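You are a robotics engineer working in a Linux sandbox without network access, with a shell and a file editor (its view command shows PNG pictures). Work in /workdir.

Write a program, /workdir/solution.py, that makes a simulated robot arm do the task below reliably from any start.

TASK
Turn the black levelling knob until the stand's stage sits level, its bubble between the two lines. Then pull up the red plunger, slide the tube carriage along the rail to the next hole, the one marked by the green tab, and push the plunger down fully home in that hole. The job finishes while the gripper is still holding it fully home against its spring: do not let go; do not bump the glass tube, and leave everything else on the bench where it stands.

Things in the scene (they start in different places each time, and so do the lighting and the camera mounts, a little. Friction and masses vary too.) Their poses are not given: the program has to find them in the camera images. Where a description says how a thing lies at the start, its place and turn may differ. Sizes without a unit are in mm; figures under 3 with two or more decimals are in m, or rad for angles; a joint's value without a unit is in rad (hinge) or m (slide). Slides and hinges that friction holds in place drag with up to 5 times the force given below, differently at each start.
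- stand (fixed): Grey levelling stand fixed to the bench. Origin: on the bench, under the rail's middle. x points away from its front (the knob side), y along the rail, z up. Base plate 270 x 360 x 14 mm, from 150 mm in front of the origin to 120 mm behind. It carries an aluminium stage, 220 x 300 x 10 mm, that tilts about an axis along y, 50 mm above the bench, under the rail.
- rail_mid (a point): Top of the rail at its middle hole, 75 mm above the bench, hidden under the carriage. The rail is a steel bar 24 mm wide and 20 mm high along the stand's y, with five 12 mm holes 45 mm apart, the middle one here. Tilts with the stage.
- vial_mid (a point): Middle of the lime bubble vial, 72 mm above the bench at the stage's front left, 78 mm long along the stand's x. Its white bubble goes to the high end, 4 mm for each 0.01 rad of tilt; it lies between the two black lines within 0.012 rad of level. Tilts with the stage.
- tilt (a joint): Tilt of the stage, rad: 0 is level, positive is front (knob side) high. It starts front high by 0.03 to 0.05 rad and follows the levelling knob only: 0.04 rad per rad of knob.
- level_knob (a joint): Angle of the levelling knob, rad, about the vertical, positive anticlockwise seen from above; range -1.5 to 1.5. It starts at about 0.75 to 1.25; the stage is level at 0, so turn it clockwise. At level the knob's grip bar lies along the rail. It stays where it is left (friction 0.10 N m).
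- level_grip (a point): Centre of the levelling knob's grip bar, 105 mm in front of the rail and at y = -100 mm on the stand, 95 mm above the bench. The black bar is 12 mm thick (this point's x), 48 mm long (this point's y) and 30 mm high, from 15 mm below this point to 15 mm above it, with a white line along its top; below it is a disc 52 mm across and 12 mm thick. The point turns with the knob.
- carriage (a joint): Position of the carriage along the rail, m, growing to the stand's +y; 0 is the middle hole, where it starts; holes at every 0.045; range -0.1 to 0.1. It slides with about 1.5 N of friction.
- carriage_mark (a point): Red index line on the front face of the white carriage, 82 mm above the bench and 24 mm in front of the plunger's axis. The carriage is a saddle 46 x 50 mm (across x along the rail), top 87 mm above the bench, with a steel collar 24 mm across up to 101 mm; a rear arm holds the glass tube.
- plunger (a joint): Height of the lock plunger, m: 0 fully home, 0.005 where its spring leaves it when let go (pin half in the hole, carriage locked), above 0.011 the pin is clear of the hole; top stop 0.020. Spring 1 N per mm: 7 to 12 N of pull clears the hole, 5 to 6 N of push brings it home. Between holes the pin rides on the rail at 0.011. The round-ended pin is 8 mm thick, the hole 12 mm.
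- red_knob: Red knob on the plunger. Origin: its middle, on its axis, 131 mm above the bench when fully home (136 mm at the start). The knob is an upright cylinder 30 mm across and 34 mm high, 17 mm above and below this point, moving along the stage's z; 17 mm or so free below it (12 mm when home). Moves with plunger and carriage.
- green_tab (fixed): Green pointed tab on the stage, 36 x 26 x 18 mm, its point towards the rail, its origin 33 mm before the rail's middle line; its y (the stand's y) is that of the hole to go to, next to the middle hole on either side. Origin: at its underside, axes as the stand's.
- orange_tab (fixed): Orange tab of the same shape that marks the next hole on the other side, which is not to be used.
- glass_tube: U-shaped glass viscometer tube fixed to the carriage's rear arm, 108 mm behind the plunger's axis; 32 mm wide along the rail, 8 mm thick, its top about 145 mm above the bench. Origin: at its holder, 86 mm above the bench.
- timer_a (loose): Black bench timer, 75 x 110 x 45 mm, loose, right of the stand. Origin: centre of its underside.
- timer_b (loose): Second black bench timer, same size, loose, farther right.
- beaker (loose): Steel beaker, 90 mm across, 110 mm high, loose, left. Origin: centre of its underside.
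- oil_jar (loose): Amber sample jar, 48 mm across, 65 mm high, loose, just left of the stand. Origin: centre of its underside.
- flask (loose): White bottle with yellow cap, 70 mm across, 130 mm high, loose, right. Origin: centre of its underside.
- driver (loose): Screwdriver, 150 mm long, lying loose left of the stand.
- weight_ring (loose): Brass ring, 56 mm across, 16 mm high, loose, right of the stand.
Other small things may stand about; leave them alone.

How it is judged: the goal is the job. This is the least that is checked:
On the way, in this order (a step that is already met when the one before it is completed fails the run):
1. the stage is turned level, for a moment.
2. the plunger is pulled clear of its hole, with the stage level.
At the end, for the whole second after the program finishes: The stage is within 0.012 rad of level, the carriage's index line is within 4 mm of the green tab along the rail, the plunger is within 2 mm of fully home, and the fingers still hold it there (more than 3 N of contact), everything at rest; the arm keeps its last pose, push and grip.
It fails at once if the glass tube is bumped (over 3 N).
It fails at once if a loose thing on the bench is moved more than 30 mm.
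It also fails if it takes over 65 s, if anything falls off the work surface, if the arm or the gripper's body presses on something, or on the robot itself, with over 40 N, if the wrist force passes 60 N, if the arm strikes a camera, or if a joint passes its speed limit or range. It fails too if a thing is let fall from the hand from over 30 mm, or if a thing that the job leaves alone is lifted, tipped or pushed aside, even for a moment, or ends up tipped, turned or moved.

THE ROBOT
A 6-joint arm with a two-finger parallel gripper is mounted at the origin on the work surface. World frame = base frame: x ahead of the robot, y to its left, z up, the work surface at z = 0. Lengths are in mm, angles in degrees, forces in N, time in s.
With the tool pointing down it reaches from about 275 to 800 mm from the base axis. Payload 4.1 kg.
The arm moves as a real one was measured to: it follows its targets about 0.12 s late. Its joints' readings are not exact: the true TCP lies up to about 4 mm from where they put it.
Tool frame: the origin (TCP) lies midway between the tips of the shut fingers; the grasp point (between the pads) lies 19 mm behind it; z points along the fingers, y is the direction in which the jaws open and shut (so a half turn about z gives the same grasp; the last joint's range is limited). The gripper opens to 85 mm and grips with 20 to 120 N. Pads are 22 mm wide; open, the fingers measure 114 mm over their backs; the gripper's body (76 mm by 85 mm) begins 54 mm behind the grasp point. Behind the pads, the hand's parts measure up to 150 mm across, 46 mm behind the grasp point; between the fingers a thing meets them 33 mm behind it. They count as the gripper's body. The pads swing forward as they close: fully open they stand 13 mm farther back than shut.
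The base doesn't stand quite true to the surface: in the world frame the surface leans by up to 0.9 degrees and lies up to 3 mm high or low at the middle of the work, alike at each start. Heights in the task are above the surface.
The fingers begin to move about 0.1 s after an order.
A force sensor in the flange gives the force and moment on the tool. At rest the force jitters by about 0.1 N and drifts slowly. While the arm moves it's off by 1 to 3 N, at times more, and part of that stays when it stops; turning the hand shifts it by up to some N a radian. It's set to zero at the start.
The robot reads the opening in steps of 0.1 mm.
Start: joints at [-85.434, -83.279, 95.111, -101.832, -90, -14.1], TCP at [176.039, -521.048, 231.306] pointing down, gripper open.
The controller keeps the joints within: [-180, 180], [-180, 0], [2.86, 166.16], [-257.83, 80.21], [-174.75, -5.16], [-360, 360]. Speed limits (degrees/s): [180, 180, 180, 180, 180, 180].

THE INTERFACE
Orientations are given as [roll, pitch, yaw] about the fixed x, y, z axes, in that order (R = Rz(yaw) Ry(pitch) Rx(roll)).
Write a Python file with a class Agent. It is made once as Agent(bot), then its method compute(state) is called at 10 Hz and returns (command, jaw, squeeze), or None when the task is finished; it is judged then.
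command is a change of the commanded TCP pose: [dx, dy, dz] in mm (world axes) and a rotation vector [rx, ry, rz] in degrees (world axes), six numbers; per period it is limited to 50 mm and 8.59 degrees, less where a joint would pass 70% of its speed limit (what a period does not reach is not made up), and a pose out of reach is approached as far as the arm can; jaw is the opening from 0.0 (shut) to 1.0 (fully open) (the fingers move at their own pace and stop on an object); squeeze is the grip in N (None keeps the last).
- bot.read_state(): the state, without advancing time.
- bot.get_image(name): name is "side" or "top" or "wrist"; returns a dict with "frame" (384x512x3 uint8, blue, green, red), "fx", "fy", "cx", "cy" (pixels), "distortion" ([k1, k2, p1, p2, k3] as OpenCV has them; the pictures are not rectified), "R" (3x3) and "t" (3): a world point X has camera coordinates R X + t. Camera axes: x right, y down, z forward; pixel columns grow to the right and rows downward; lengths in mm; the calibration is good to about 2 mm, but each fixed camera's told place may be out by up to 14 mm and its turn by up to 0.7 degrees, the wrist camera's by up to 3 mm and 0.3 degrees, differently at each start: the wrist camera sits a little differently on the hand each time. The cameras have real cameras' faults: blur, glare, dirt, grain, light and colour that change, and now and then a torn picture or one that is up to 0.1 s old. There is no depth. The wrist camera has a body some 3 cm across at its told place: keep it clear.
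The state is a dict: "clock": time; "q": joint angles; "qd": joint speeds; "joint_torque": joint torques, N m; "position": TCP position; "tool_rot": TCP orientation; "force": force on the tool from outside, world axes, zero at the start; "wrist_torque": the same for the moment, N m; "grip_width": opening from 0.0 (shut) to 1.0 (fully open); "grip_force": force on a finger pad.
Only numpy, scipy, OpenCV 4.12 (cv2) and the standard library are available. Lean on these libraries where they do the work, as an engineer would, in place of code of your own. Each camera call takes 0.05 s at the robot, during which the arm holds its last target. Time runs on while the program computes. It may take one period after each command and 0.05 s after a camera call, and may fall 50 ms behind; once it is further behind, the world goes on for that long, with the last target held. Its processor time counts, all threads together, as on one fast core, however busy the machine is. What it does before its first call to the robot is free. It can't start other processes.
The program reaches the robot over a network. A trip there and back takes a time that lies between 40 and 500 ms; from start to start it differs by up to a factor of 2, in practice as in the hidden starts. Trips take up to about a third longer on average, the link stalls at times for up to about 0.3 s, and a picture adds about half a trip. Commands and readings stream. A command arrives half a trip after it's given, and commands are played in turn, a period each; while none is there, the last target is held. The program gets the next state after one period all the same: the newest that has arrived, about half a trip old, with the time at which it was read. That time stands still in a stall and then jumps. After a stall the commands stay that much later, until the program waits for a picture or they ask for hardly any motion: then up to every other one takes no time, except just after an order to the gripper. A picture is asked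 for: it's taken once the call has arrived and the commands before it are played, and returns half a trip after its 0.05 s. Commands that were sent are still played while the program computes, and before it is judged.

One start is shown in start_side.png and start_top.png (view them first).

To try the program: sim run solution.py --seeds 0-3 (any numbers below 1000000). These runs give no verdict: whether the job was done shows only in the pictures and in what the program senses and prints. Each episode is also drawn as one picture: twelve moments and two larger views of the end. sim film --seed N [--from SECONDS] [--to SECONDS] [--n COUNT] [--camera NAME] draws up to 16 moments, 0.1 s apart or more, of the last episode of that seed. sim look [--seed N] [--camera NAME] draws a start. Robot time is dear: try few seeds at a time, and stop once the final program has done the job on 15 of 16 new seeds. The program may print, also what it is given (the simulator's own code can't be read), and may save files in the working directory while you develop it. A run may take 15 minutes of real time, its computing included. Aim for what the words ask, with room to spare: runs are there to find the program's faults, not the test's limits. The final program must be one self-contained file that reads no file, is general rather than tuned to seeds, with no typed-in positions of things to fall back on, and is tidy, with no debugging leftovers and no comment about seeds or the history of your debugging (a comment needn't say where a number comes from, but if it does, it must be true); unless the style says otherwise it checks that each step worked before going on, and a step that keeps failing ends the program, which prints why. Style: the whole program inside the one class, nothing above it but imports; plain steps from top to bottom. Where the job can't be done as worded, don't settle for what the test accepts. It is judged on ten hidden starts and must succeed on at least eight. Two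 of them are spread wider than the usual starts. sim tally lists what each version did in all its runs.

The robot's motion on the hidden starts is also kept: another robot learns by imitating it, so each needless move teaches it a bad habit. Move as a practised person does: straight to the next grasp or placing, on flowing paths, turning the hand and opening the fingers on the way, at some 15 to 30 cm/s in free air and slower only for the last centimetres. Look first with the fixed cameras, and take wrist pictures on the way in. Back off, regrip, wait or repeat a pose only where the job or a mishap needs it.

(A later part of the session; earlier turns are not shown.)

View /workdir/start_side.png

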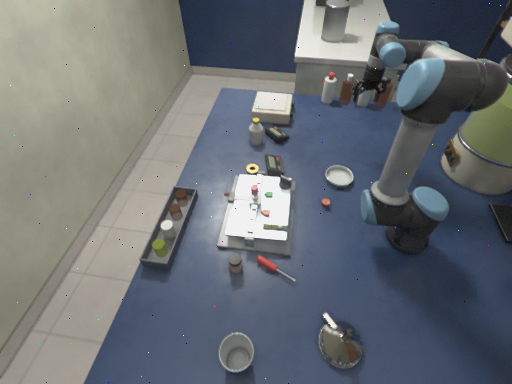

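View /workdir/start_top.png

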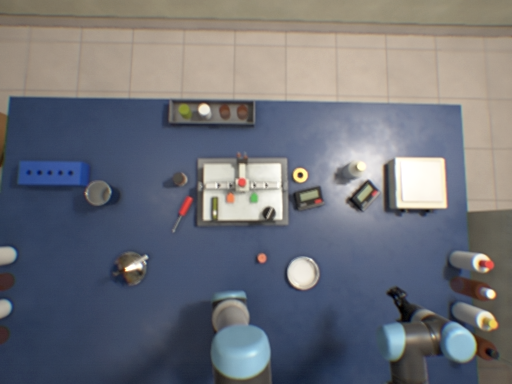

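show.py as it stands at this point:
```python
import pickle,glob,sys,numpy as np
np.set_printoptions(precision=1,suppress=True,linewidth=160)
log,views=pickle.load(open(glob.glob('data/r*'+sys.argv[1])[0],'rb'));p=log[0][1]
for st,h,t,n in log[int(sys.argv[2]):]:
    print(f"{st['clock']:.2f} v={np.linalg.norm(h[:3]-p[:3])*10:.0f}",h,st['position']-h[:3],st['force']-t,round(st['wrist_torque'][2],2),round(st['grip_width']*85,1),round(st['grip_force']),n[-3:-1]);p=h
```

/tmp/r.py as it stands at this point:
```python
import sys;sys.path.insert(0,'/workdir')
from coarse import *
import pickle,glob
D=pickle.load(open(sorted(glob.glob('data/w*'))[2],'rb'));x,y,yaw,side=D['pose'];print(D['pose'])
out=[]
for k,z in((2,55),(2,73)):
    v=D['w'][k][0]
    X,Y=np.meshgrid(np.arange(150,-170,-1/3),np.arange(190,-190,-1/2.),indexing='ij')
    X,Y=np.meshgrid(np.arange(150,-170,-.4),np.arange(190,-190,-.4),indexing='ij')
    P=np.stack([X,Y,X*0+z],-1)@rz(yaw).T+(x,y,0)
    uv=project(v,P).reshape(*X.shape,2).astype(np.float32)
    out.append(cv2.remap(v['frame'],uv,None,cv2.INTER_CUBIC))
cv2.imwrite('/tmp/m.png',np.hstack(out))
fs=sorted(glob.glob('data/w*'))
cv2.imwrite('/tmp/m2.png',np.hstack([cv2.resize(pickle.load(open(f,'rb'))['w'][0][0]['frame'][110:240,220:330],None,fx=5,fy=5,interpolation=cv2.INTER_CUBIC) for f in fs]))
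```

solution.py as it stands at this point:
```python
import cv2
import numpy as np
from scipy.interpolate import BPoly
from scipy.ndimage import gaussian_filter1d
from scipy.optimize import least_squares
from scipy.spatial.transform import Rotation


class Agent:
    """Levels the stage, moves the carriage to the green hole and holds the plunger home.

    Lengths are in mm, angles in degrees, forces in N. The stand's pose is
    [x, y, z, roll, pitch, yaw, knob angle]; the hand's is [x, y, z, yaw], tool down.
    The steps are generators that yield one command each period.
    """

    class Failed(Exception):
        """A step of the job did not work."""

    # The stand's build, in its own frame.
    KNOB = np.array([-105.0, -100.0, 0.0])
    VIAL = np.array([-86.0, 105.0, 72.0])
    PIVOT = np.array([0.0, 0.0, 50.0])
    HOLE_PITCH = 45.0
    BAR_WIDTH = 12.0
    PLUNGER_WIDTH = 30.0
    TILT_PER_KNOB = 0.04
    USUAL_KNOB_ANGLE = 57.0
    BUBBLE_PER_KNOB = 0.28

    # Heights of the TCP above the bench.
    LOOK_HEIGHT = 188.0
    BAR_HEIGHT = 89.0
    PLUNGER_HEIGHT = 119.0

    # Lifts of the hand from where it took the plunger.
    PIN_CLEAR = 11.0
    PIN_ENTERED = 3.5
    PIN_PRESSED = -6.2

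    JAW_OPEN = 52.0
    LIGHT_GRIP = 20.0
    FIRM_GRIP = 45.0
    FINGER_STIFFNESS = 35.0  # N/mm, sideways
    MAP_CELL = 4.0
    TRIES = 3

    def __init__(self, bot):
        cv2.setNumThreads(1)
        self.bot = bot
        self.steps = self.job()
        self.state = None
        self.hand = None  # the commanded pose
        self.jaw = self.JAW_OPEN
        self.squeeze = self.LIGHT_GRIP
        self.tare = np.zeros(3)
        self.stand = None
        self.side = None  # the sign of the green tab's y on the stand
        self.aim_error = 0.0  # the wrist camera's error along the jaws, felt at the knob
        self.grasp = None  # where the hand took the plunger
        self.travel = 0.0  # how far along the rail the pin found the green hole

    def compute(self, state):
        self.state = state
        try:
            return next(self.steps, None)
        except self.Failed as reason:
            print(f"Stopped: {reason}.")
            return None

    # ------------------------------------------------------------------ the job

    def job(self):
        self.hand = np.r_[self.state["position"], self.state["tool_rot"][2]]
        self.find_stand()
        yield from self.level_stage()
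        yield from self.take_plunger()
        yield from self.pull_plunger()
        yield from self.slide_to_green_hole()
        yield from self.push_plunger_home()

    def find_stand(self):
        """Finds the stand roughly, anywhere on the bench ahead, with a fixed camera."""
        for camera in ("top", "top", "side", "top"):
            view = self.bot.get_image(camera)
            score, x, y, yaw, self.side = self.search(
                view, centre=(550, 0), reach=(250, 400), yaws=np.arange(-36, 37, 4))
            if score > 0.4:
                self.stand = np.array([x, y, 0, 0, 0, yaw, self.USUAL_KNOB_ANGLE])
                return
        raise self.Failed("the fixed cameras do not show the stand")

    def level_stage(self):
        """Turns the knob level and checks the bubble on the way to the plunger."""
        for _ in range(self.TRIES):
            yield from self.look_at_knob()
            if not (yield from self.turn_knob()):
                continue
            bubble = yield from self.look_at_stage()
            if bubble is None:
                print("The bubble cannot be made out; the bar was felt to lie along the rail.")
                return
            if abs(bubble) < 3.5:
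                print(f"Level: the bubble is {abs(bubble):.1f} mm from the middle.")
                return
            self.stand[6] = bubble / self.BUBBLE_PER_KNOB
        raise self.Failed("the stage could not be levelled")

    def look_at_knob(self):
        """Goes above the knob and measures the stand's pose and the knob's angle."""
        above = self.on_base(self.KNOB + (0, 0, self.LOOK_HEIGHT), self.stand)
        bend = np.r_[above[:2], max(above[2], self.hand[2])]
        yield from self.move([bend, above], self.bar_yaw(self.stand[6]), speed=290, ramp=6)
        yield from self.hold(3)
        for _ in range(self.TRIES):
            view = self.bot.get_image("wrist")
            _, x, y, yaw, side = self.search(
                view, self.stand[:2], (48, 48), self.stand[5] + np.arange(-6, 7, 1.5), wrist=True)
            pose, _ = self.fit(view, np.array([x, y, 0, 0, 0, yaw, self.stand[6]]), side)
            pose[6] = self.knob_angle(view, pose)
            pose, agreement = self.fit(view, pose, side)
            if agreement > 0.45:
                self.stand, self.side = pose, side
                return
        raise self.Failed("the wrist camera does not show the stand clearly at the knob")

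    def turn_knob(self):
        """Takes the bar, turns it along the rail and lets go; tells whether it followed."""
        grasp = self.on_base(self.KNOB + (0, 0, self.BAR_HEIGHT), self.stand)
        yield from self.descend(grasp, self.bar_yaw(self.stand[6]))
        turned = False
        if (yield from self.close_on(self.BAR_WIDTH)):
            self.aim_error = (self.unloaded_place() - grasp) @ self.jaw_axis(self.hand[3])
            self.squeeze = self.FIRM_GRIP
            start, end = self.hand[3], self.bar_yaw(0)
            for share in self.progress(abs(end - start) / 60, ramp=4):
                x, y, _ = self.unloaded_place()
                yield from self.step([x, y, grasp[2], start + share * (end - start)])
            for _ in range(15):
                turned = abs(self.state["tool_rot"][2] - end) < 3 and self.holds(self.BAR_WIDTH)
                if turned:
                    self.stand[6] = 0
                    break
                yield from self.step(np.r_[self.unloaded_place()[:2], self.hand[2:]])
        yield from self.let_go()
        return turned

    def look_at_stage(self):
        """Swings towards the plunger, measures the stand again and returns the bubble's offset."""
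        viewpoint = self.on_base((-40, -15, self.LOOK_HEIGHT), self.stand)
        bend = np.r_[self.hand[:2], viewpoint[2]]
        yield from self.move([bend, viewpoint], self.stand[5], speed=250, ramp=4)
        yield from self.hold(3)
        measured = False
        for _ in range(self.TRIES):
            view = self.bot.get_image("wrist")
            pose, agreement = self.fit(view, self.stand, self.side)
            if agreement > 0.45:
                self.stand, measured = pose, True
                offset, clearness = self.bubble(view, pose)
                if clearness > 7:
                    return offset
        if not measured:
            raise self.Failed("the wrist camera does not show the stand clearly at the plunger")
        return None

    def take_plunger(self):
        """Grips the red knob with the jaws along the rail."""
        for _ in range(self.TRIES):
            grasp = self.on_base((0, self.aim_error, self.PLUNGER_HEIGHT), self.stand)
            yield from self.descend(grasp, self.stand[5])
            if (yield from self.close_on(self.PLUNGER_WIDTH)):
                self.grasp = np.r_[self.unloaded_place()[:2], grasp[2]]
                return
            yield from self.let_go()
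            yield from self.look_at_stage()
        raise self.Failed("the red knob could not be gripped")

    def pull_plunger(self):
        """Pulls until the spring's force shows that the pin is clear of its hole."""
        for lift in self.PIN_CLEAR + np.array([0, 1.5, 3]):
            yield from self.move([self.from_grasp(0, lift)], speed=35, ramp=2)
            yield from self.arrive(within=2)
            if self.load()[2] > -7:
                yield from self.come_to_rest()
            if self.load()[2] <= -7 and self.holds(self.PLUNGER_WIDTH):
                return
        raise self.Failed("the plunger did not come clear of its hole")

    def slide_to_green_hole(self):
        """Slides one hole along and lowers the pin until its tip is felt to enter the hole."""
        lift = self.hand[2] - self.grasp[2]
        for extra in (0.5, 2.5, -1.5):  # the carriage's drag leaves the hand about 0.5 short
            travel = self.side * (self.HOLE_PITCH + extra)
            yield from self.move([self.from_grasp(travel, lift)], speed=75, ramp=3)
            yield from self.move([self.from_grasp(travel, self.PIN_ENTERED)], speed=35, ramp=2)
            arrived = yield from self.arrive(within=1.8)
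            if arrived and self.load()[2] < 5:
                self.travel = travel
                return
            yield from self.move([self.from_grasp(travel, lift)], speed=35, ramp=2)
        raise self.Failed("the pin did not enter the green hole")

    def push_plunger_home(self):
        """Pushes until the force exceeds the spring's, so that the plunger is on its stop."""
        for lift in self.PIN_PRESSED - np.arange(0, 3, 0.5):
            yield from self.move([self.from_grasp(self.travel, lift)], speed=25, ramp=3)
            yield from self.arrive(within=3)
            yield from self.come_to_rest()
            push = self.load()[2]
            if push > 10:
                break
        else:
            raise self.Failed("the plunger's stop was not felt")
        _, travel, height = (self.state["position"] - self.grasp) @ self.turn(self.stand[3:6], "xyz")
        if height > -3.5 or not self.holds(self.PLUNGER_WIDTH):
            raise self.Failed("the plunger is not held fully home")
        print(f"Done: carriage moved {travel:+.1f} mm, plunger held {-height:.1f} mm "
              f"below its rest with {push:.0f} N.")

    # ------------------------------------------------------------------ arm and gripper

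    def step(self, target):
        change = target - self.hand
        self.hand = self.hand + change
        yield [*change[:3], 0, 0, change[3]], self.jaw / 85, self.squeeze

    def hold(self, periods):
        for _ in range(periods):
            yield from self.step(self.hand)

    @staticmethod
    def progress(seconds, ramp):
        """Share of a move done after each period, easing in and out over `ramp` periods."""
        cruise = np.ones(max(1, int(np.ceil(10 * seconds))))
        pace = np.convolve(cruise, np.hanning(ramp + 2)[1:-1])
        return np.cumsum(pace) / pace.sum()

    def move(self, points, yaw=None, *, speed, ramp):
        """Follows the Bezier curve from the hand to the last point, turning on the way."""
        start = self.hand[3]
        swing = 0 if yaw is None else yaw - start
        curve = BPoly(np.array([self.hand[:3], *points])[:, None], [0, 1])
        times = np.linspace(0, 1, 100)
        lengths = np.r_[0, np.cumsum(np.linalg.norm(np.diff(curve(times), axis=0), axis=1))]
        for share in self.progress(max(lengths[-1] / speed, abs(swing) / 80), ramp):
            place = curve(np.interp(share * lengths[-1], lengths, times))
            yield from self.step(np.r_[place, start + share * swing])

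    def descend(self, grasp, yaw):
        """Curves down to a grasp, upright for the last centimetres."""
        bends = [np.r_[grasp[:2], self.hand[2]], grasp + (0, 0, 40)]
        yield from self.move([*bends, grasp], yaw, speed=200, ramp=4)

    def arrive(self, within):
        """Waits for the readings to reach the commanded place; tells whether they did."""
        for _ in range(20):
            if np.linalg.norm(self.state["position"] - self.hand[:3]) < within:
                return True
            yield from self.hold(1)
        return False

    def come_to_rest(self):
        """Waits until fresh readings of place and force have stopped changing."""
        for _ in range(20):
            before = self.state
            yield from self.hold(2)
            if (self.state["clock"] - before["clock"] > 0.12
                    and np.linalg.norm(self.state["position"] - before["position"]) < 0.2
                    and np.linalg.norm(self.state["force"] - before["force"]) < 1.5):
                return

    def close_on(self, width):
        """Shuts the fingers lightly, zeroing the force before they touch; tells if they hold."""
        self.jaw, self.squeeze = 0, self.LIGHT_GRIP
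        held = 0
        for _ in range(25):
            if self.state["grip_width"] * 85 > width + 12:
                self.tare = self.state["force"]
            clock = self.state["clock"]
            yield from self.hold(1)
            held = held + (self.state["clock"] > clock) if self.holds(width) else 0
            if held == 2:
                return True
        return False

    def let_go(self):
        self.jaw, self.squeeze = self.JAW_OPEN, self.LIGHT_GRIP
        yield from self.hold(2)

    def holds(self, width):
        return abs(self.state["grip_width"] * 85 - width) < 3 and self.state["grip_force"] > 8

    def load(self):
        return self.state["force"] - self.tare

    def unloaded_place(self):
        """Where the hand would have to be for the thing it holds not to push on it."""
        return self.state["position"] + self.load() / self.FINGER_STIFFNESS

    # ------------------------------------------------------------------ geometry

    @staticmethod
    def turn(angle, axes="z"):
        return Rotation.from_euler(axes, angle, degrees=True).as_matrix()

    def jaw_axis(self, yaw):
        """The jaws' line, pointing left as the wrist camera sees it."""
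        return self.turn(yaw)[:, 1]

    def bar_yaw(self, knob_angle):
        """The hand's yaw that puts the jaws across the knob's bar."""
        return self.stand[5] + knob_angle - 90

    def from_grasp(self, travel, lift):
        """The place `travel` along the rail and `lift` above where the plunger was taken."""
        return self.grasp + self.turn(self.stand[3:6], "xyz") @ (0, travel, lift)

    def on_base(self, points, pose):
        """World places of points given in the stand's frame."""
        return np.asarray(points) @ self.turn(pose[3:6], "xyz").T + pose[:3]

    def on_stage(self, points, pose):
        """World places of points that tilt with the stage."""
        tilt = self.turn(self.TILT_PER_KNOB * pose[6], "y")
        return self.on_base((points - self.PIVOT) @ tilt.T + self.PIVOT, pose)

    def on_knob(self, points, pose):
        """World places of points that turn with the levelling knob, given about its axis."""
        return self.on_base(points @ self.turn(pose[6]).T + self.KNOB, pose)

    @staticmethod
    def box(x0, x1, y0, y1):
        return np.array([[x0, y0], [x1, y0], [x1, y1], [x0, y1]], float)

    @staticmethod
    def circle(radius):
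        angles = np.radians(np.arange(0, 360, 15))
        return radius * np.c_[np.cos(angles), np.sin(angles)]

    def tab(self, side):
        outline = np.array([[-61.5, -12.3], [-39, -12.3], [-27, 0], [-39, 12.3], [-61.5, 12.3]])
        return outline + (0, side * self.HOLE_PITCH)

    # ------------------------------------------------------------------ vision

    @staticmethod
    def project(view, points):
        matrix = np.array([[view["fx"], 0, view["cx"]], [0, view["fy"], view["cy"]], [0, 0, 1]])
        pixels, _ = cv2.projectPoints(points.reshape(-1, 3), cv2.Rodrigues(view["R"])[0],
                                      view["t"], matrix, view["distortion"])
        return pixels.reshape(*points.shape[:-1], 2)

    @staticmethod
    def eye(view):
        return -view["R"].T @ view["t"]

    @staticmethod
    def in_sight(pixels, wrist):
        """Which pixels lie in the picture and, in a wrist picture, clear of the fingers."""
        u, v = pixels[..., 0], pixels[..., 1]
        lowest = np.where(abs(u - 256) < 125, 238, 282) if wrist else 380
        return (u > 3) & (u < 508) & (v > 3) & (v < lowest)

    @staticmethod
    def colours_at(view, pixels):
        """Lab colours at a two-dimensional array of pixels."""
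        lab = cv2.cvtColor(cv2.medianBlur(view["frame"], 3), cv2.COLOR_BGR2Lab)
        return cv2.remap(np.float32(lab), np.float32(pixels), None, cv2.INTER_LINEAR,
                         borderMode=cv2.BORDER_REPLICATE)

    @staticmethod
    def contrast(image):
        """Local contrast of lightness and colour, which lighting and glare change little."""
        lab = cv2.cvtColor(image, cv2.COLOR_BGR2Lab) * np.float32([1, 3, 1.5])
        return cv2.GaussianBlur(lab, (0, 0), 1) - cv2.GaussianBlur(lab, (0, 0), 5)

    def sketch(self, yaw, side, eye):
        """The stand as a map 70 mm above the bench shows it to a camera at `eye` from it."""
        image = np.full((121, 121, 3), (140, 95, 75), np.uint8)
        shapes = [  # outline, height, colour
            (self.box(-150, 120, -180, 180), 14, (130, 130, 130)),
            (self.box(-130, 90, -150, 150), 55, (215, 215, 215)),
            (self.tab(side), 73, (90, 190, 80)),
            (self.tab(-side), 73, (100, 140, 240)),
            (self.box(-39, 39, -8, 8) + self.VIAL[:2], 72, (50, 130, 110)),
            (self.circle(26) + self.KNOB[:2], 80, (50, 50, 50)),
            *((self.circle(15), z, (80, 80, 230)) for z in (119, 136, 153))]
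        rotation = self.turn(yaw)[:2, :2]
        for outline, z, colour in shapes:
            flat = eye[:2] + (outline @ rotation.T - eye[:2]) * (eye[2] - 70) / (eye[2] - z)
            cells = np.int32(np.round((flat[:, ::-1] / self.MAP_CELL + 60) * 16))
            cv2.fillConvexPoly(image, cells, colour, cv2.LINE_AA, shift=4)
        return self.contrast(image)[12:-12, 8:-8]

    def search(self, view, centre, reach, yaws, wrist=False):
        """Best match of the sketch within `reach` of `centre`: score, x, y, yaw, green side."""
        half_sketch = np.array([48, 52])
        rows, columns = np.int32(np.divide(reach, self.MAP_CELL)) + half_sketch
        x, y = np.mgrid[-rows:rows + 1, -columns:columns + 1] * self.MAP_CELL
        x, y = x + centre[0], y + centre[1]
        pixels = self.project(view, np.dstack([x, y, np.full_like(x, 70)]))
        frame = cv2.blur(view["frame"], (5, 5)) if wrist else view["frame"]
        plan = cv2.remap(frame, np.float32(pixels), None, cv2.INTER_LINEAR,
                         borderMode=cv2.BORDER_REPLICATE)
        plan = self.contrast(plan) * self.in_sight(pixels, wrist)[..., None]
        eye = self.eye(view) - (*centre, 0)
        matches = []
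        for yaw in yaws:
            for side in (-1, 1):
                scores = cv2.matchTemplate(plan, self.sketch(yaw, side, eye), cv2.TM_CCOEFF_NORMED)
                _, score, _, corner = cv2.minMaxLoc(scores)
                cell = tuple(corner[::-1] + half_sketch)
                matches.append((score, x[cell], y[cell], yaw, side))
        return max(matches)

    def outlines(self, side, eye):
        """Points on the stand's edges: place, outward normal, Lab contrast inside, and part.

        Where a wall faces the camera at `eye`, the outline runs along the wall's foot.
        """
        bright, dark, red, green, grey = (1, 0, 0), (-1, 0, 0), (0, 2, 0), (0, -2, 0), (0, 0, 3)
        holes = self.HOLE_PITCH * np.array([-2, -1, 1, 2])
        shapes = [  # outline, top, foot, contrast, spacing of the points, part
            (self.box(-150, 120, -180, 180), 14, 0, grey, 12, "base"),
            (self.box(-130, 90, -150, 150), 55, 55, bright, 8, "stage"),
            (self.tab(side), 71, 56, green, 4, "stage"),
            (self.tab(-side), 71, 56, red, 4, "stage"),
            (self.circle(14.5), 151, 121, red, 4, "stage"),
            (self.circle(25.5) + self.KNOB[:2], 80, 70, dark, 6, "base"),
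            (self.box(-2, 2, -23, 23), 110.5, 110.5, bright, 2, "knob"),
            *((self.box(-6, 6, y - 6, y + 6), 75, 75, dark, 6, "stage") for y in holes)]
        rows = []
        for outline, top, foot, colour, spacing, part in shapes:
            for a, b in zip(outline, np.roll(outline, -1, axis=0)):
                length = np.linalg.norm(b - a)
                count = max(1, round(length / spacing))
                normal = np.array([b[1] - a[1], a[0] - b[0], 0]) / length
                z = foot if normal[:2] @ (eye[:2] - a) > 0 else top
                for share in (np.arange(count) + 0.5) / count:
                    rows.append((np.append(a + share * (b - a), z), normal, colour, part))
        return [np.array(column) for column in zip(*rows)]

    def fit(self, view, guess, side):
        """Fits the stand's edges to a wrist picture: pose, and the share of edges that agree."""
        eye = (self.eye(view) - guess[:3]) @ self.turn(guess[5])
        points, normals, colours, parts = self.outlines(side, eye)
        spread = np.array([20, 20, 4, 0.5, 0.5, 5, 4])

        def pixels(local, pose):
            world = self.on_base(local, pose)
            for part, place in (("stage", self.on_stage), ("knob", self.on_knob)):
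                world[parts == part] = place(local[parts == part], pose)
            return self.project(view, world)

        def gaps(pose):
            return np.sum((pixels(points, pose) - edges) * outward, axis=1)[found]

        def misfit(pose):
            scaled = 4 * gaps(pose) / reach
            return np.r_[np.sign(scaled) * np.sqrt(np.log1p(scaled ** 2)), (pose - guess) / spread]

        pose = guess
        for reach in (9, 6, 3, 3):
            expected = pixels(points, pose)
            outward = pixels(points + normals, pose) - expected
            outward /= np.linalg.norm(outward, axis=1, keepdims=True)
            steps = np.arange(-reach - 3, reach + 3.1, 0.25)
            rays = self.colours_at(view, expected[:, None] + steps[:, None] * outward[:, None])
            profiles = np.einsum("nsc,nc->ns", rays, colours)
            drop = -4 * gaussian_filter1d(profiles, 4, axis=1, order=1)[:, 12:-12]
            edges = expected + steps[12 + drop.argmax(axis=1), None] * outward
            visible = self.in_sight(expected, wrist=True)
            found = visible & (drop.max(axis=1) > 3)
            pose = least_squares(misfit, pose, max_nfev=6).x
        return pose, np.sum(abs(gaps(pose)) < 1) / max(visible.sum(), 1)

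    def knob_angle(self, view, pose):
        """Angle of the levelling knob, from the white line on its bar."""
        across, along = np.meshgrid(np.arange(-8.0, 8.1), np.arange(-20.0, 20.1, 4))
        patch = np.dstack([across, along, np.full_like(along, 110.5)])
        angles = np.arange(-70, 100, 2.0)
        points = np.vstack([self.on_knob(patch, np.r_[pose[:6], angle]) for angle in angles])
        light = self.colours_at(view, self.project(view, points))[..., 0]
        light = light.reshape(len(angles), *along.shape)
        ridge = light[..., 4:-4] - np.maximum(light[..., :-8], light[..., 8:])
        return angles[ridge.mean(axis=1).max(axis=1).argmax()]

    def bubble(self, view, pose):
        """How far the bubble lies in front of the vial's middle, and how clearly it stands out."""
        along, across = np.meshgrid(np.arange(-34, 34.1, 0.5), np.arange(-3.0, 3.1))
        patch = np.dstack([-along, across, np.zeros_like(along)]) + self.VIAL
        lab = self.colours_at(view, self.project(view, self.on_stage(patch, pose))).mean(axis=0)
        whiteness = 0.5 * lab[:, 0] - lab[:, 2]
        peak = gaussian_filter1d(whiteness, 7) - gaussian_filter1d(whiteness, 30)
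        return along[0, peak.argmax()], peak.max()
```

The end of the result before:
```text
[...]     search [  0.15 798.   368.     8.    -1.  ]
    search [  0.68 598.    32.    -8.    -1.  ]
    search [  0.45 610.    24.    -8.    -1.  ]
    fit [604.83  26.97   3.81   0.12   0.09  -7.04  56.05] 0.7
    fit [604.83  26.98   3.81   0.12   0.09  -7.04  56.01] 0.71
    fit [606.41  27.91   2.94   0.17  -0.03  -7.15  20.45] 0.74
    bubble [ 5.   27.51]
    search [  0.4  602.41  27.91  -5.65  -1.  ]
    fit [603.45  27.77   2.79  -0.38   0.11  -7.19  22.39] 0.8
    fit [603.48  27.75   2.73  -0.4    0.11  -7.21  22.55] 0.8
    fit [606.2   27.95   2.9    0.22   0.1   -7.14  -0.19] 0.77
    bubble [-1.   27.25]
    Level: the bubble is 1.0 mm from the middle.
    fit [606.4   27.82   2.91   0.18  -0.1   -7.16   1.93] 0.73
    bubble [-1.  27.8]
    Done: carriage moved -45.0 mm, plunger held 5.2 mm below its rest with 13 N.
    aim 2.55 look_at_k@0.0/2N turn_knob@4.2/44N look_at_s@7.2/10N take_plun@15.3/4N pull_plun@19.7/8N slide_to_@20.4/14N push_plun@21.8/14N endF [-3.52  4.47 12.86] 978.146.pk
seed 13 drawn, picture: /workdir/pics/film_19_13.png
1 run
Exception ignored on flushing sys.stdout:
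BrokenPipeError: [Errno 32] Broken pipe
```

```bash
cd /workdir; python - <<'E'
s=open('solution.py').read()
old=s[s.index("    def close_on"):s.index("            clock = self.state[\"clock\"]")]
s=s.replace(old,'''    def close_on(self, width):
        """Shuts the fingers gently, zeroing the force before they touch; tells if they hold."""
        self.squeeze = self.LIGHT_GRIP
        held = 0
        for period in range(30):
            self.jaw = width + 8 - 4 * period if period < 4 else 0
            if self.state["grip_width"] * 85 > width + 9:
                self.tare = self.state["force"]
''')
s=s.replace('''    def descend(self, grasp, yaw):
        """Curves down to a grasp, upright for the last centimetres."""
''','''    def descend(self, grasp, yaw, width):
        """Curves down to a grasp, upright for the last centimetres, the jaws set to suit."""
        self.jaw = width + 22
''')
s=s.replace("self.bar_yaw(self.stand[6]))\n        turned","self.bar_yaw(self.stand[6]), self.BAR_WIDTH)\n        turned")
s=s.replace("self.descend(grasp, self.stand[5])","self.descend(grasp, self.stand[5], self.PLUNGER_WIDTH)")
open('solution.py','w').write(s)
E
cat solution.py devtail.py > dev.py; sim run dev.py --seeds 11-11 | grep -v drawn;  sim run dev.py --seeds 13-13 | grep -v drawn; python show.py $(ls data/r* | tail -1 | tail -c 11) 40 | cut -c1-130 | sed -n 1,20p
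```

```text
seed 11: ran (14.87 s, 0.47 s of it while the program computed)
  peaks (forces smoothed over 0.04 s; joint_speed as a share of its limit): {'wrist_N': 24.39, 'joint_speed': 0.38}
  printed:
    search [   0.58  518.   -100.    -12.      1.  ]
    search [   0.45  534.   -104.    -13.5     1.  ]
    fit [ 532.95 -102.69   -0.06    0.2     0.47  -13.58   48.67] 0.73
    fit [ 532.87 -102.63   -0.12    0.22    0.52  -13.57   48.56] 0.74
    fit [ 534.35 -103.72   -0.25    0.14   -0.04  -13.81    7.84] 0.77
    bubble [ 0.   46.58]
    Level: the bubble is 0.0 mm from the middle.
    Done: carriage moved +45.2 mm, plunger held 5.0 mm below its rest with 21 N.
    aim 2.7 look_at_k@0.0/2N turn_knob@2.8/25N look_at_s@6.3/7N take_plun@8.2/2N pull_plun@9.9/9N slide_to_@10.6/13N push_plun@12.1/24N endF [-11.43  -0.54  21.19] 019.249.pk
1 run
seed 13: ran (15.38 s, 0.45 s of it while the program computed)
  peaks (forces smoothed over 0.04 s; joint_speed as a share of its limit): {'wrist_N': 21.9, 'joint_speed': 0.38}
  printed:
    search [  0.72 618.    40.    -8.    -1.  ]
    search [  0.49 606.    24.    -8.    -1.  ]
    fit [604.48  27.26   3.76   0.16   0.31  -7.07  56.27] 0.73
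    fit [604.47  27.26   3.71   0.15   0.31  -7.06  56.23] 0.75
    fit [606.44  27.89   2.9    0.15  -0.12  -7.14   1.76] 0.75
    bubble [-0.5  27.32]
    Level: the bubble is 0.5 mm from the middle.
    Done: carriage moved -45.0 mm, plunger held 5.3 mm below its rest with 12 N.
    aim 2.46 look_at_k@0.0/2N turn_knob@3.4/21N look_at_s@6.8/10N take_plun@8.6/2N pull_plun@10.4/9N slide_to_@11.1/14N push_plun@12.6/13N endF [-3.07  4.54 11.71] 034.530.pk
1 run
4.83 v=5729 [488.4 -59.4  93.  -40.8] [-0.1  0.   1.6] [0. 0. 0.] 0.01 34.0 0 ['close_on', 'hold']
4.91 v=0 [488.4 -59.4  93.  -40.8] [-0.1  0.   0.3] [0. 0. 0.] 0.01 26.9 0 ['close_on', 'hold']
5.03 v=0 [488.4 -59.4  93.  -40.8] [0.3 0.3 0.1] [ 3.4  4.2 -0. ] -0.02 16.1 3 ['close_on', 'hold']
5.12 v=0 [488.4 -59.4  93.  -40.8] [1.  1.3 0.3] [15.3 13.6 -4.9] -0.1 12.3 10 ['close_on', 'hold']
5.22 v=25 [490.  -57.5  93.  -41.6] [-0.4 -0.4  0.3] [15.4 14.3 -3.1] -0.1 11.3 25 ['level_stage', 'turn_knob']
5.33 v=0 [490.  -57.5  93.  -44.4] [-0.4 -0.4  0.3] [15.5 14.3 -3.2] -0.09 11.3 25 ['level_stage', 'turn_knob']
5.42 v=1 [490.  -57.4  93.  -49.3] [-0.4 -0.4  0.4] [13.1 13.4 -1. ] -0.04 10.8 51 ['level_stage', 'turn_knob']
5.53 v=1 [490.  -57.3  93.  -54.9] [-0.  -0.1  0.3] [1.2 5.2 5.5] 0.12 10.8 52 ['level_stage', 'turn_knob']
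5.62 v=0 [490.  -57.3  93.  -60.5] [ 0.1 -0.1  0.3] [-2.7  3.3  7.6] 0.14 10.8 52 ['level_stage', 'turn_knob']
5.72 v=0 [490.  -57.3  93.  -66.1] [ 0.1 -0.1  0.3] [-3.3  2.1  7.5] 0.14 10.8 52 ['level_stage', 'turn_knob']
5.83 v=1 [490.  -57.3  93.  -71.8] [ 0.1 -0.1  0.3] [-4.3  1.9  8.1] 0.14 10.8 52 ['level_stage', 'turn_knob']
5.92 v=1 [489.9 -57.3  93.  -77.4] [ 0.1 -0.   0.3] [-5.1  1.5  8.4] 0.13 10.8 52 ['level_stage', 'turn_knob']
6.03 v=1 [489.8 -57.3  93.  -83. ] [ 0.1 -0.   0.3] [-5.2  1.6  9.1] 0.12 10.8 52 ['level_stage', 'turn_knob']
6.12 v=0 [489.8 -57.3  93.  -88.6] [ 0.1 -0.1  0.3] [-4.9  1.9  8.6] 0.11 10.8 52 ['level_stage', 'turn_knob']
6.22 v=1 [489.7 -57.3  93.  -93.5] [ 0.1 -0.1  0.3] [-5.1  1.8  9.7] 0.14 10.8 52 ['level_stage', 'turn_knob']
6.32 v=1 [489.7 -57.3  93.  -96.3] [ 0.2 -0.1  0.3] [-5.5  2.1  8.8] 0.11 10.8 52 ['level_stage', 'turn_knob']
6.42 v=1 [489.6 -57.3  93.  -97.1] [ 0.2 -0.1  0.3] [-5.3  1.9  9.4] 0.11 10.8 52 ['level_stage', 'turn_knob']
6.53 v=0 [489.6 -57.3  93.  -97.1] [ 0.1 -0.1  0.3] [-4.2  2.7  8.9] 0.09 10.8 52 ['level_stage', 'turn_knob']
6.62 v=0 [489.6 -57.3  93.  -97.1] [ 0.1 -0.1  0.3] [-4.5  2.9  8.8] 0.11 10.8 52 ['let_go', 'hold']
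6.72 v=0 [489.6 -57.3  93.  -97.1] [ 0.  -0.1  0.3] [-4.4  2.7  8.3] 0.09 10.8 52 ['let_go', 'hold']
```

```bash
cd /workdir; python - <<'E'
s=open('solution.py').read()
s=s.replace("            if held == 2:\n                return True","            if held >= 2 and self.jaw == 0:\n                return True")
s=s.replace('''        _, travel, height = (self.state["position"] - self.grasp) @ self.turn(self.stand[3:6], "xyz")
''','''        moved = self.state["position"] - self.grasp
        _, travel, height = moved @ self.turn(self.stand[3:6], "xyz")
''')
open('solution.py','w').write(s)
E
awk 'length>100' solution.py; sim run solution.py --seeds 1000-1007 > /tmp/a; grep -v drawn /tmp/a
```

```text
seed 1000: ran (14.42 s, 0.5 s of it while the program computed)
  peaks (forces smoothed over 0.04 s; joint_speed as a share of its limit): {'wrist_N': 16.47, 'joint_speed': 0.38}
  printed:
    Level: the bubble is 1.0 mm from the middle.
    Done: carriage moved -45.1 mm, plunger held 5.1 mm below its rest with 16 N.
seed 1001: ran (14.37 s, 0.51 s of it while the program computed)
  peaks (forces smoothed over 0.04 s; joint_speed as a share of its limit): {'wrist_N': 29.55, 'joint_speed': 0.38}
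  printed:
    Level: the bubble is 0.5 mm from the middle.
    Done: carriage moved -45.4 mm, plunger held 5.3 mm below its rest with 18 N.
seed 1002: ran (13.98 s, 0.49 s of it while the program computed)
  peaks (forces smoothed over 0.04 s; joint_speed as a share of its limit): {'wrist_N': 20.11, 'joint_speed': 0.38}
  printed:
    Level: the bubble is 1.0 mm from the middle.
    Done: carriage moved +45.1 mm, plunger held 5.0 mm below its rest with 18 N.
seed 1003: ran (14.06 s, 0.53 s of it while the program computed)
  peaks (forces smoothed over 0.04 s; joint_speed as a share of its limit): {'wrist_N': 19.64, 'joint_speed': 0.38}
  printed:
    Level: the bubble is 1.5 mm from the middle.
    Done: carriage moved -45.4 mm, plunger held 5.3 mm below its rest with 17 N.
seed 1004: ran (14.61 s, 0.47 s of it while the program computed)
  peaks (forces smoothed over 0.04 s; joint_speed as a share of its limit): {'wrist_N': 18.52, 'joint_speed': 0.38}
  printed:
    Level: the bubble is 0.5 mm from the middle.
    Done: carriage moved +45.1 mm, plunger held 5.0 mm below its rest with 17 N.
seed 1005: ran (14.75 s, 0.49 s of it while the program computed)
  peaks (forces smoothed over 0.04 s; joint_speed as a share of its limit): {'wrist_N': 22.64, 'joint_speed': 0.38}
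  printed:
    Level: the bubble is 1.5 mm from the middle.
    Done: carriage moved +45.0 mm, plunger held 5.0 mm below its rest with 20 N.
seed 1006: ran (15.05 s, 0.51 s of it while the program computed)
  peaks (forces smoothed over 0.04 s; joint_speed as a share of its limit): {'wrist_N': 17.97, 'joint_speed': 0.38}
  printed:
    Level: the bubble is 0.0 mm from the middle.
    Done: carriage moved -45.0 mm, plunger held 5.2 mm below its rest with 17 N.
seed 1007: ran (15.12 s, 0.46 s of it while the program computed)
  peaks (forces smoothed over 0.04 s; joint_speed as a share of its limit): {'wrist_N': 19.89, 'joint_speed': 0.38}
  printed:
    Level: the bubble is 1.0 mm from the middle.
    Done: carriage moved +45.6 mm, plunger held 5.1 mm below its rest with 17 N.
8 run
```

```bash
cd /workdir; sim run solution.py --seeds 1008-1015 > /tmp/b; grep -v drawn /tmp/b; sim tally; python -c "
import cv2,numpy as np,re
fs=re.findall(r'picture: (\S+)',open('/tmp/a').read()+open('/tmp/b').read());print(len(fs))
im=[cv2.resize(cv2.imread(f)[675:,:600],(480,360)) for f in fs]
cv2.imwrite('/tmp/m.png',np.vstack([np.hstack(im[i:i+4]) for i in range(0,len(im),4)]))
im=[cv2.resize(cv2.imread(f)[675:,600:][90:360,:],(480,216)) for f in fs]
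cv2.imwrite('/tmp/m2.png',np.vstack([np.hstack(im[i:i+4]) for i in range(0,len(im),4)]))"
```

View /tmp/m.png

View /tmp/m2.png

```text
seed 1008: ran (14.92 s, 0.51 s of it while the program computed)
  peaks (forces smoothed over 0.04 s; joint_speed as a share of its limit): {'wrist_N': 19.53, 'joint_speed': 0.38}
  printed:
    Level: the bubble is 0.5 mm from the middle.
    Done: carriage moved +45.1 mm, plunger held 5.2 mm below its rest with 17 N.
seed 1009: ran (14.7 s, 0.51 s of it while the program computed)
  peaks (forces smoothed over 0.04 s; joint_speed as a share of its limit): {'wrist_N': 19.97, 'joint_speed': 0.38}
  printed:
    Level: the bubble is 0.0 mm from the middle.
    Done: carriage moved +45.4 mm, plunger held 5.1 mm below its rest with 18 N.
seed 1010: ran (14.65 s, 0.5 s of it while the program computed)
  peaks (forces smoothed over 0.04 s; joint_speed as a share of its limit): {'wrist_N': 18.9, 'joint_speed': 0.38}
  printed:
    Level: the bubble is 0.0 mm from the middle.
    Done: carriage moved -45.2 mm, plunger held 5.3 mm below its rest with 17 N.
seed 1011: ran (15.42 s, 0.5 s of it while the program computed)
  peaks (forces smoothed over 0.04 s; joint_speed as a share of its limit): {'wrist_N': 22.35, 'joint_speed': 0.38}
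  printed:
    Level: the bubble is 1.0 mm from the middle.
    Done: carriage moved +45.3 mm, plunger held 5.1 mm below its rest with 19 N.
seed 1012: ran (15.37 s, 0.47 s of it while the program computed)
  peaks (forces smoothed over 0.04 s; joint_speed as a share of its limit): {'wrist_N': 19.44, 'joint_speed': 0.38}
  printed:
    Level: the bubble is 1.0 mm from the middle.
    Done: carriage moved +44.8 mm, plunger held 5.2 mm below its rest with 17 N.
seed 1013: ran (14.83 s, 0.49 s of it while the program computed)
  peaks (forces smoothed over 0.04 s; joint_speed as a share of its limit): {'wrist_N': 12.53, 'joint_speed': 0.38}
  printed:
    Level: the bubble is 1.0 mm from the middle.
    Done: carriage moved -45.3 mm, plunger held 5.4 mm below its rest with 10 N.
seed 1014: ran (14.97 s, 0.5 s of it while the program computed)
  peaks (forces smoothed over 0.04 s; joint_speed as a share of its limit): {'wrist_N': 17.8, 'joint_speed': 0.39}
  printed:
    Level: the bubble is 1.0 mm from the middle.
    Done: carriage moved +44.7 mm, plunger held 5.1 mm below its rest with 15 N.
seed 1015: ran (15.29 s, 0.51 s of it while the program computed)
  peaks (forces smoothed over 0.04 s; joint_speed as a share of its limit): {'wrist_N': 33.25, 'joint_speed': 0.39}
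  printed:
    Level: the bubble is 0.0 mm from the middle.
    Done: carriage moved -45.1 mm, plunger held 5.0 mm below its rest with 16 N.
8 run
version 1, probe.py: 2 runs, on seeds 0-1; peak wrist force 0 N, highest fall 0 mm, largest shift of a thing to be left alone 0 mm
version 2, probe2.py: 3 runs, on seeds 0-2; peak wrist force 1 N, highest fall 0 mm, largest shift of a thing to be left alone 0 mm
version 3, probe3.py: 1 runs, on seeds 0; peak wrist force 27 N, highest fall 0 mm, largest shift of a thing to be left alone 0 mm
version 4, dev.py: 4 runs, on seeds 1-4; peak wrist force 23 N, highest fall 0 mm, largest shift of a thing to be left alone 0 mm
version 5, dev.py: 8 runs, on seeds 5-12; peak wrist force 25 N, highest fall 0 mm, largest shift of a thing to be left alone 0 mm
version 6, fault.py: 1 runs, on seeds 13; peak wrist force 31 N, highest fall 0 mm, largest shift of a thing to be left alone 0 mm
version 7, dev.py: 2 runs, on seeds 11,13; peak wrist force 24 N, highest fall 0 mm, largest shift of a thing to be left alone 0 mm
version 8, solution.py as it stands: 16 runs, on seeds 1000-1015; peak wrist force 33 N, highest fall 0 mm, largest shift of a thing to be left alone 0 mm
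16
```

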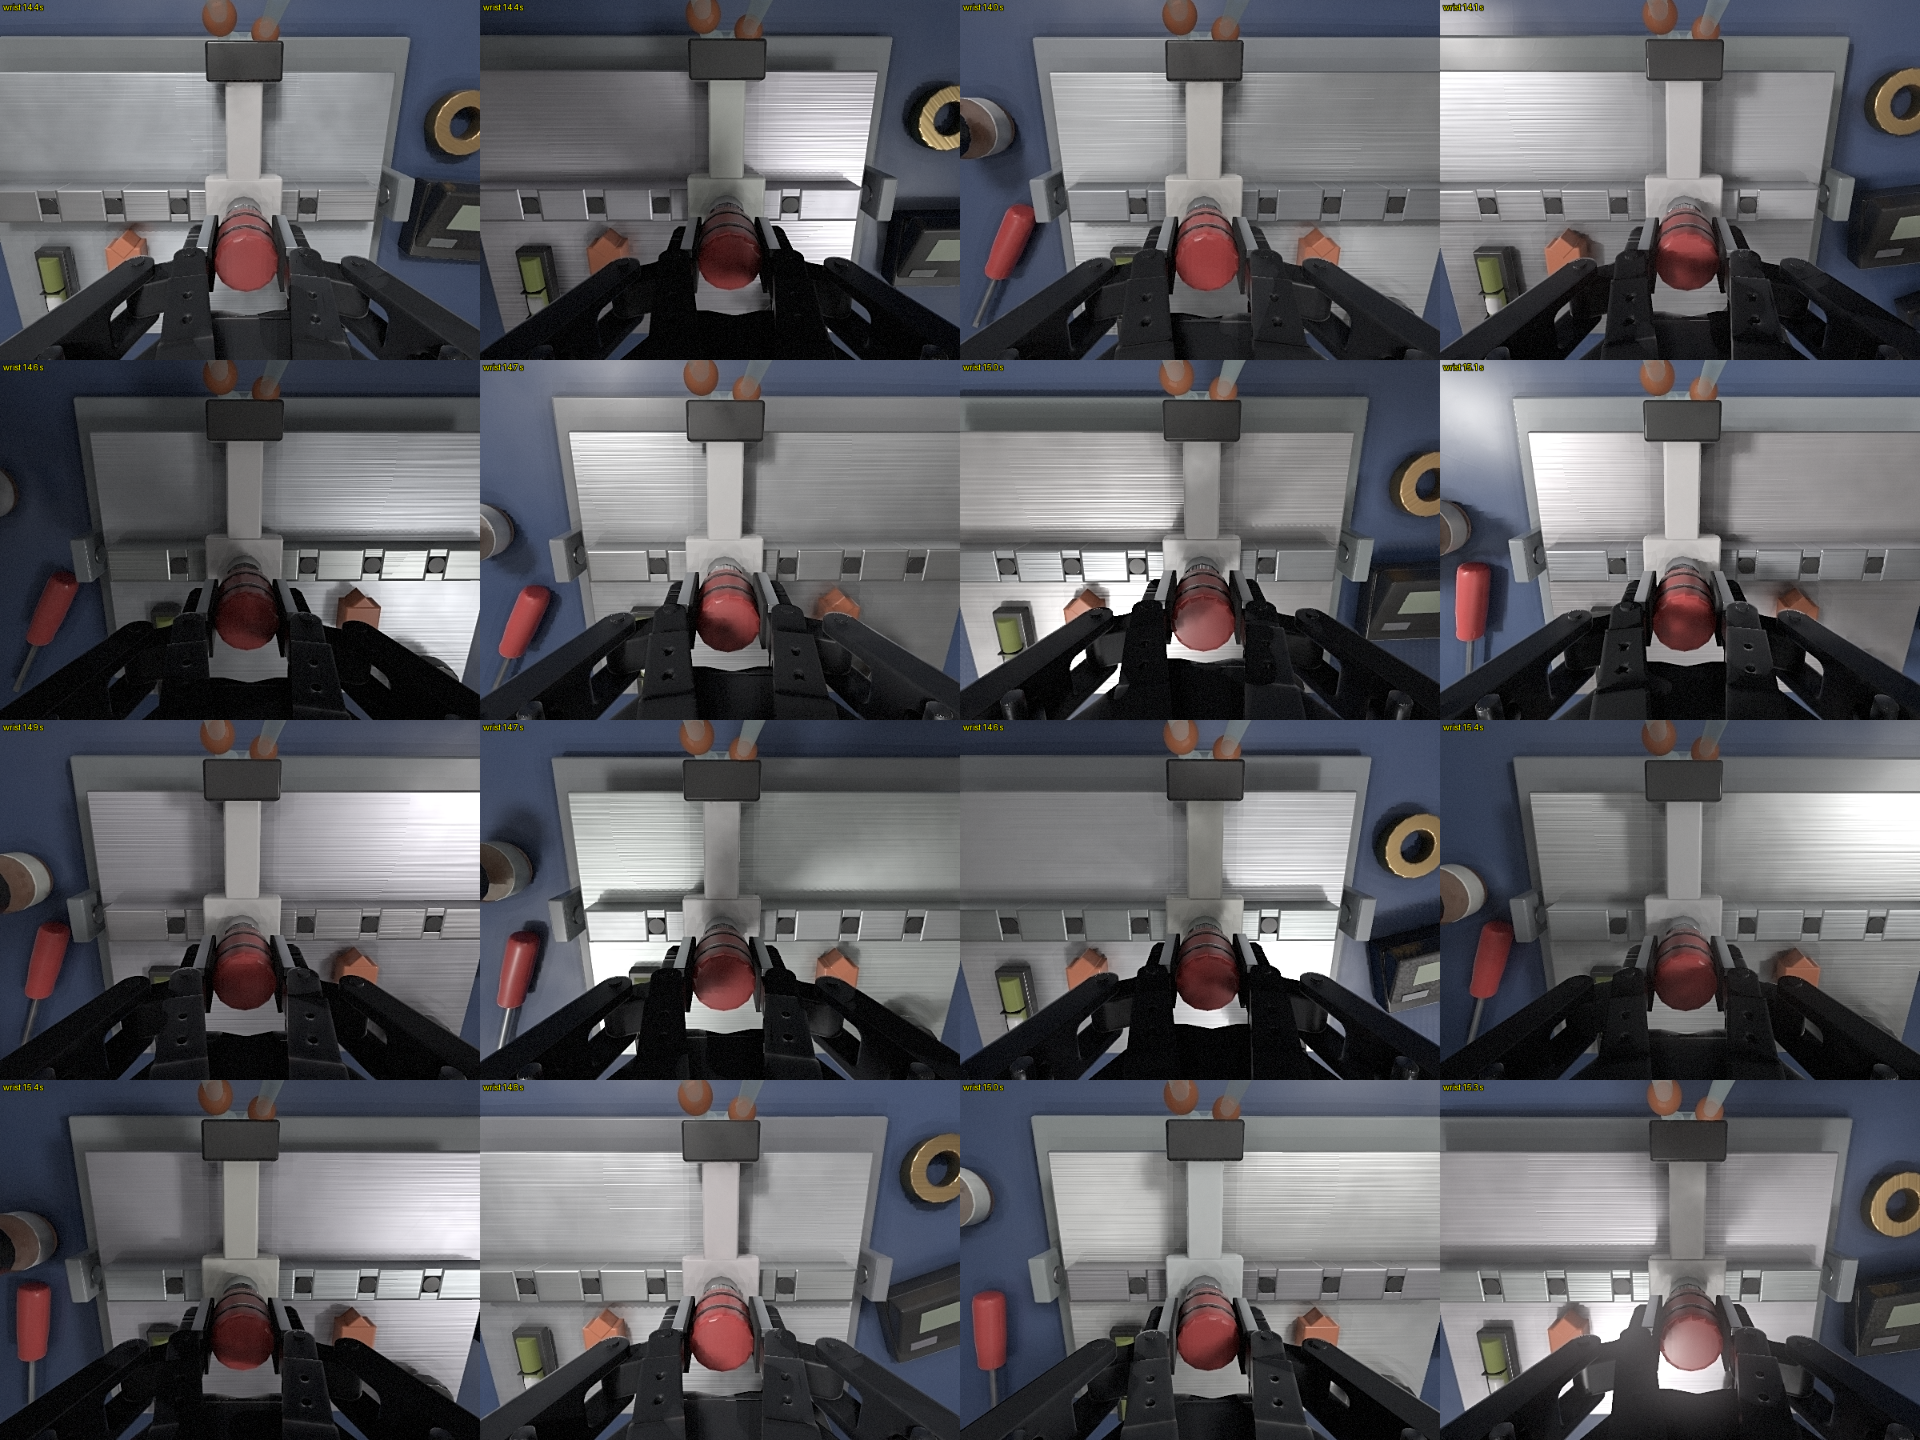

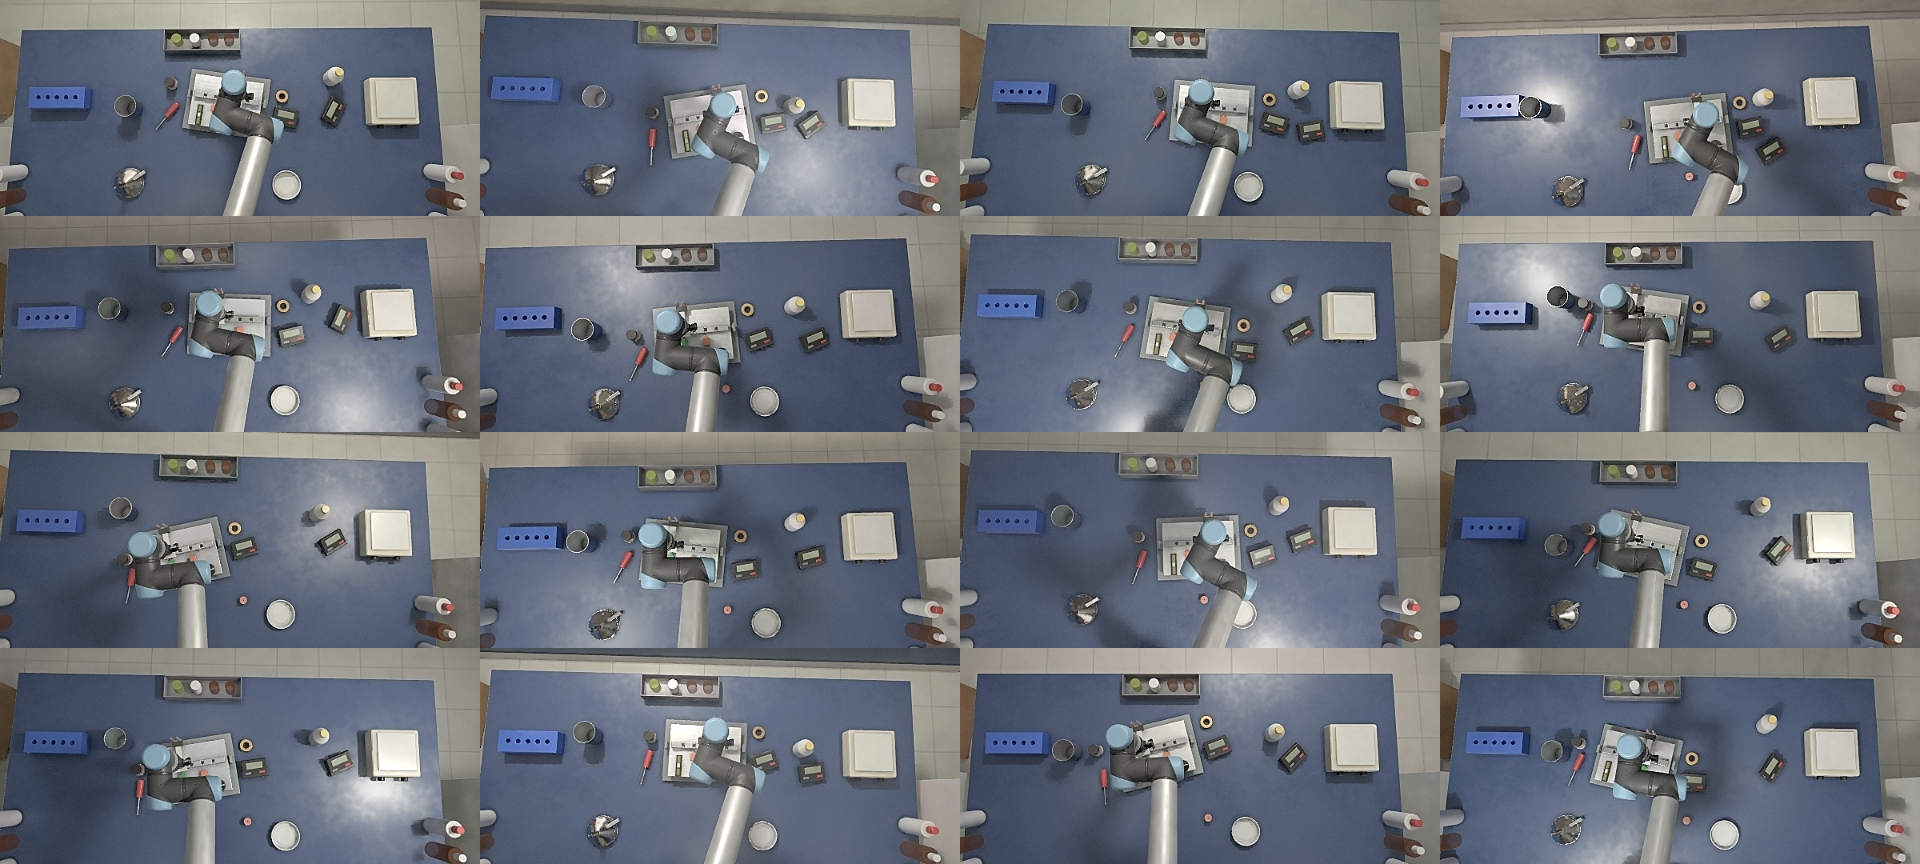

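```bash
cd /workdir; rm -rf probe*.py dev.py devtail.py fault.py vis.py off.py coarse.py show.py data __pycache__; ls; sim tally | tail -1
```

```text
pics
solution.py
start_side.png
start_top.png
version 8, solution.py as it stands: 16 runs, on seeds 1000-1015; peak wrist force 33 N, highest fall 0 mm, largest shift of a thing to be left alone 0 mm
```

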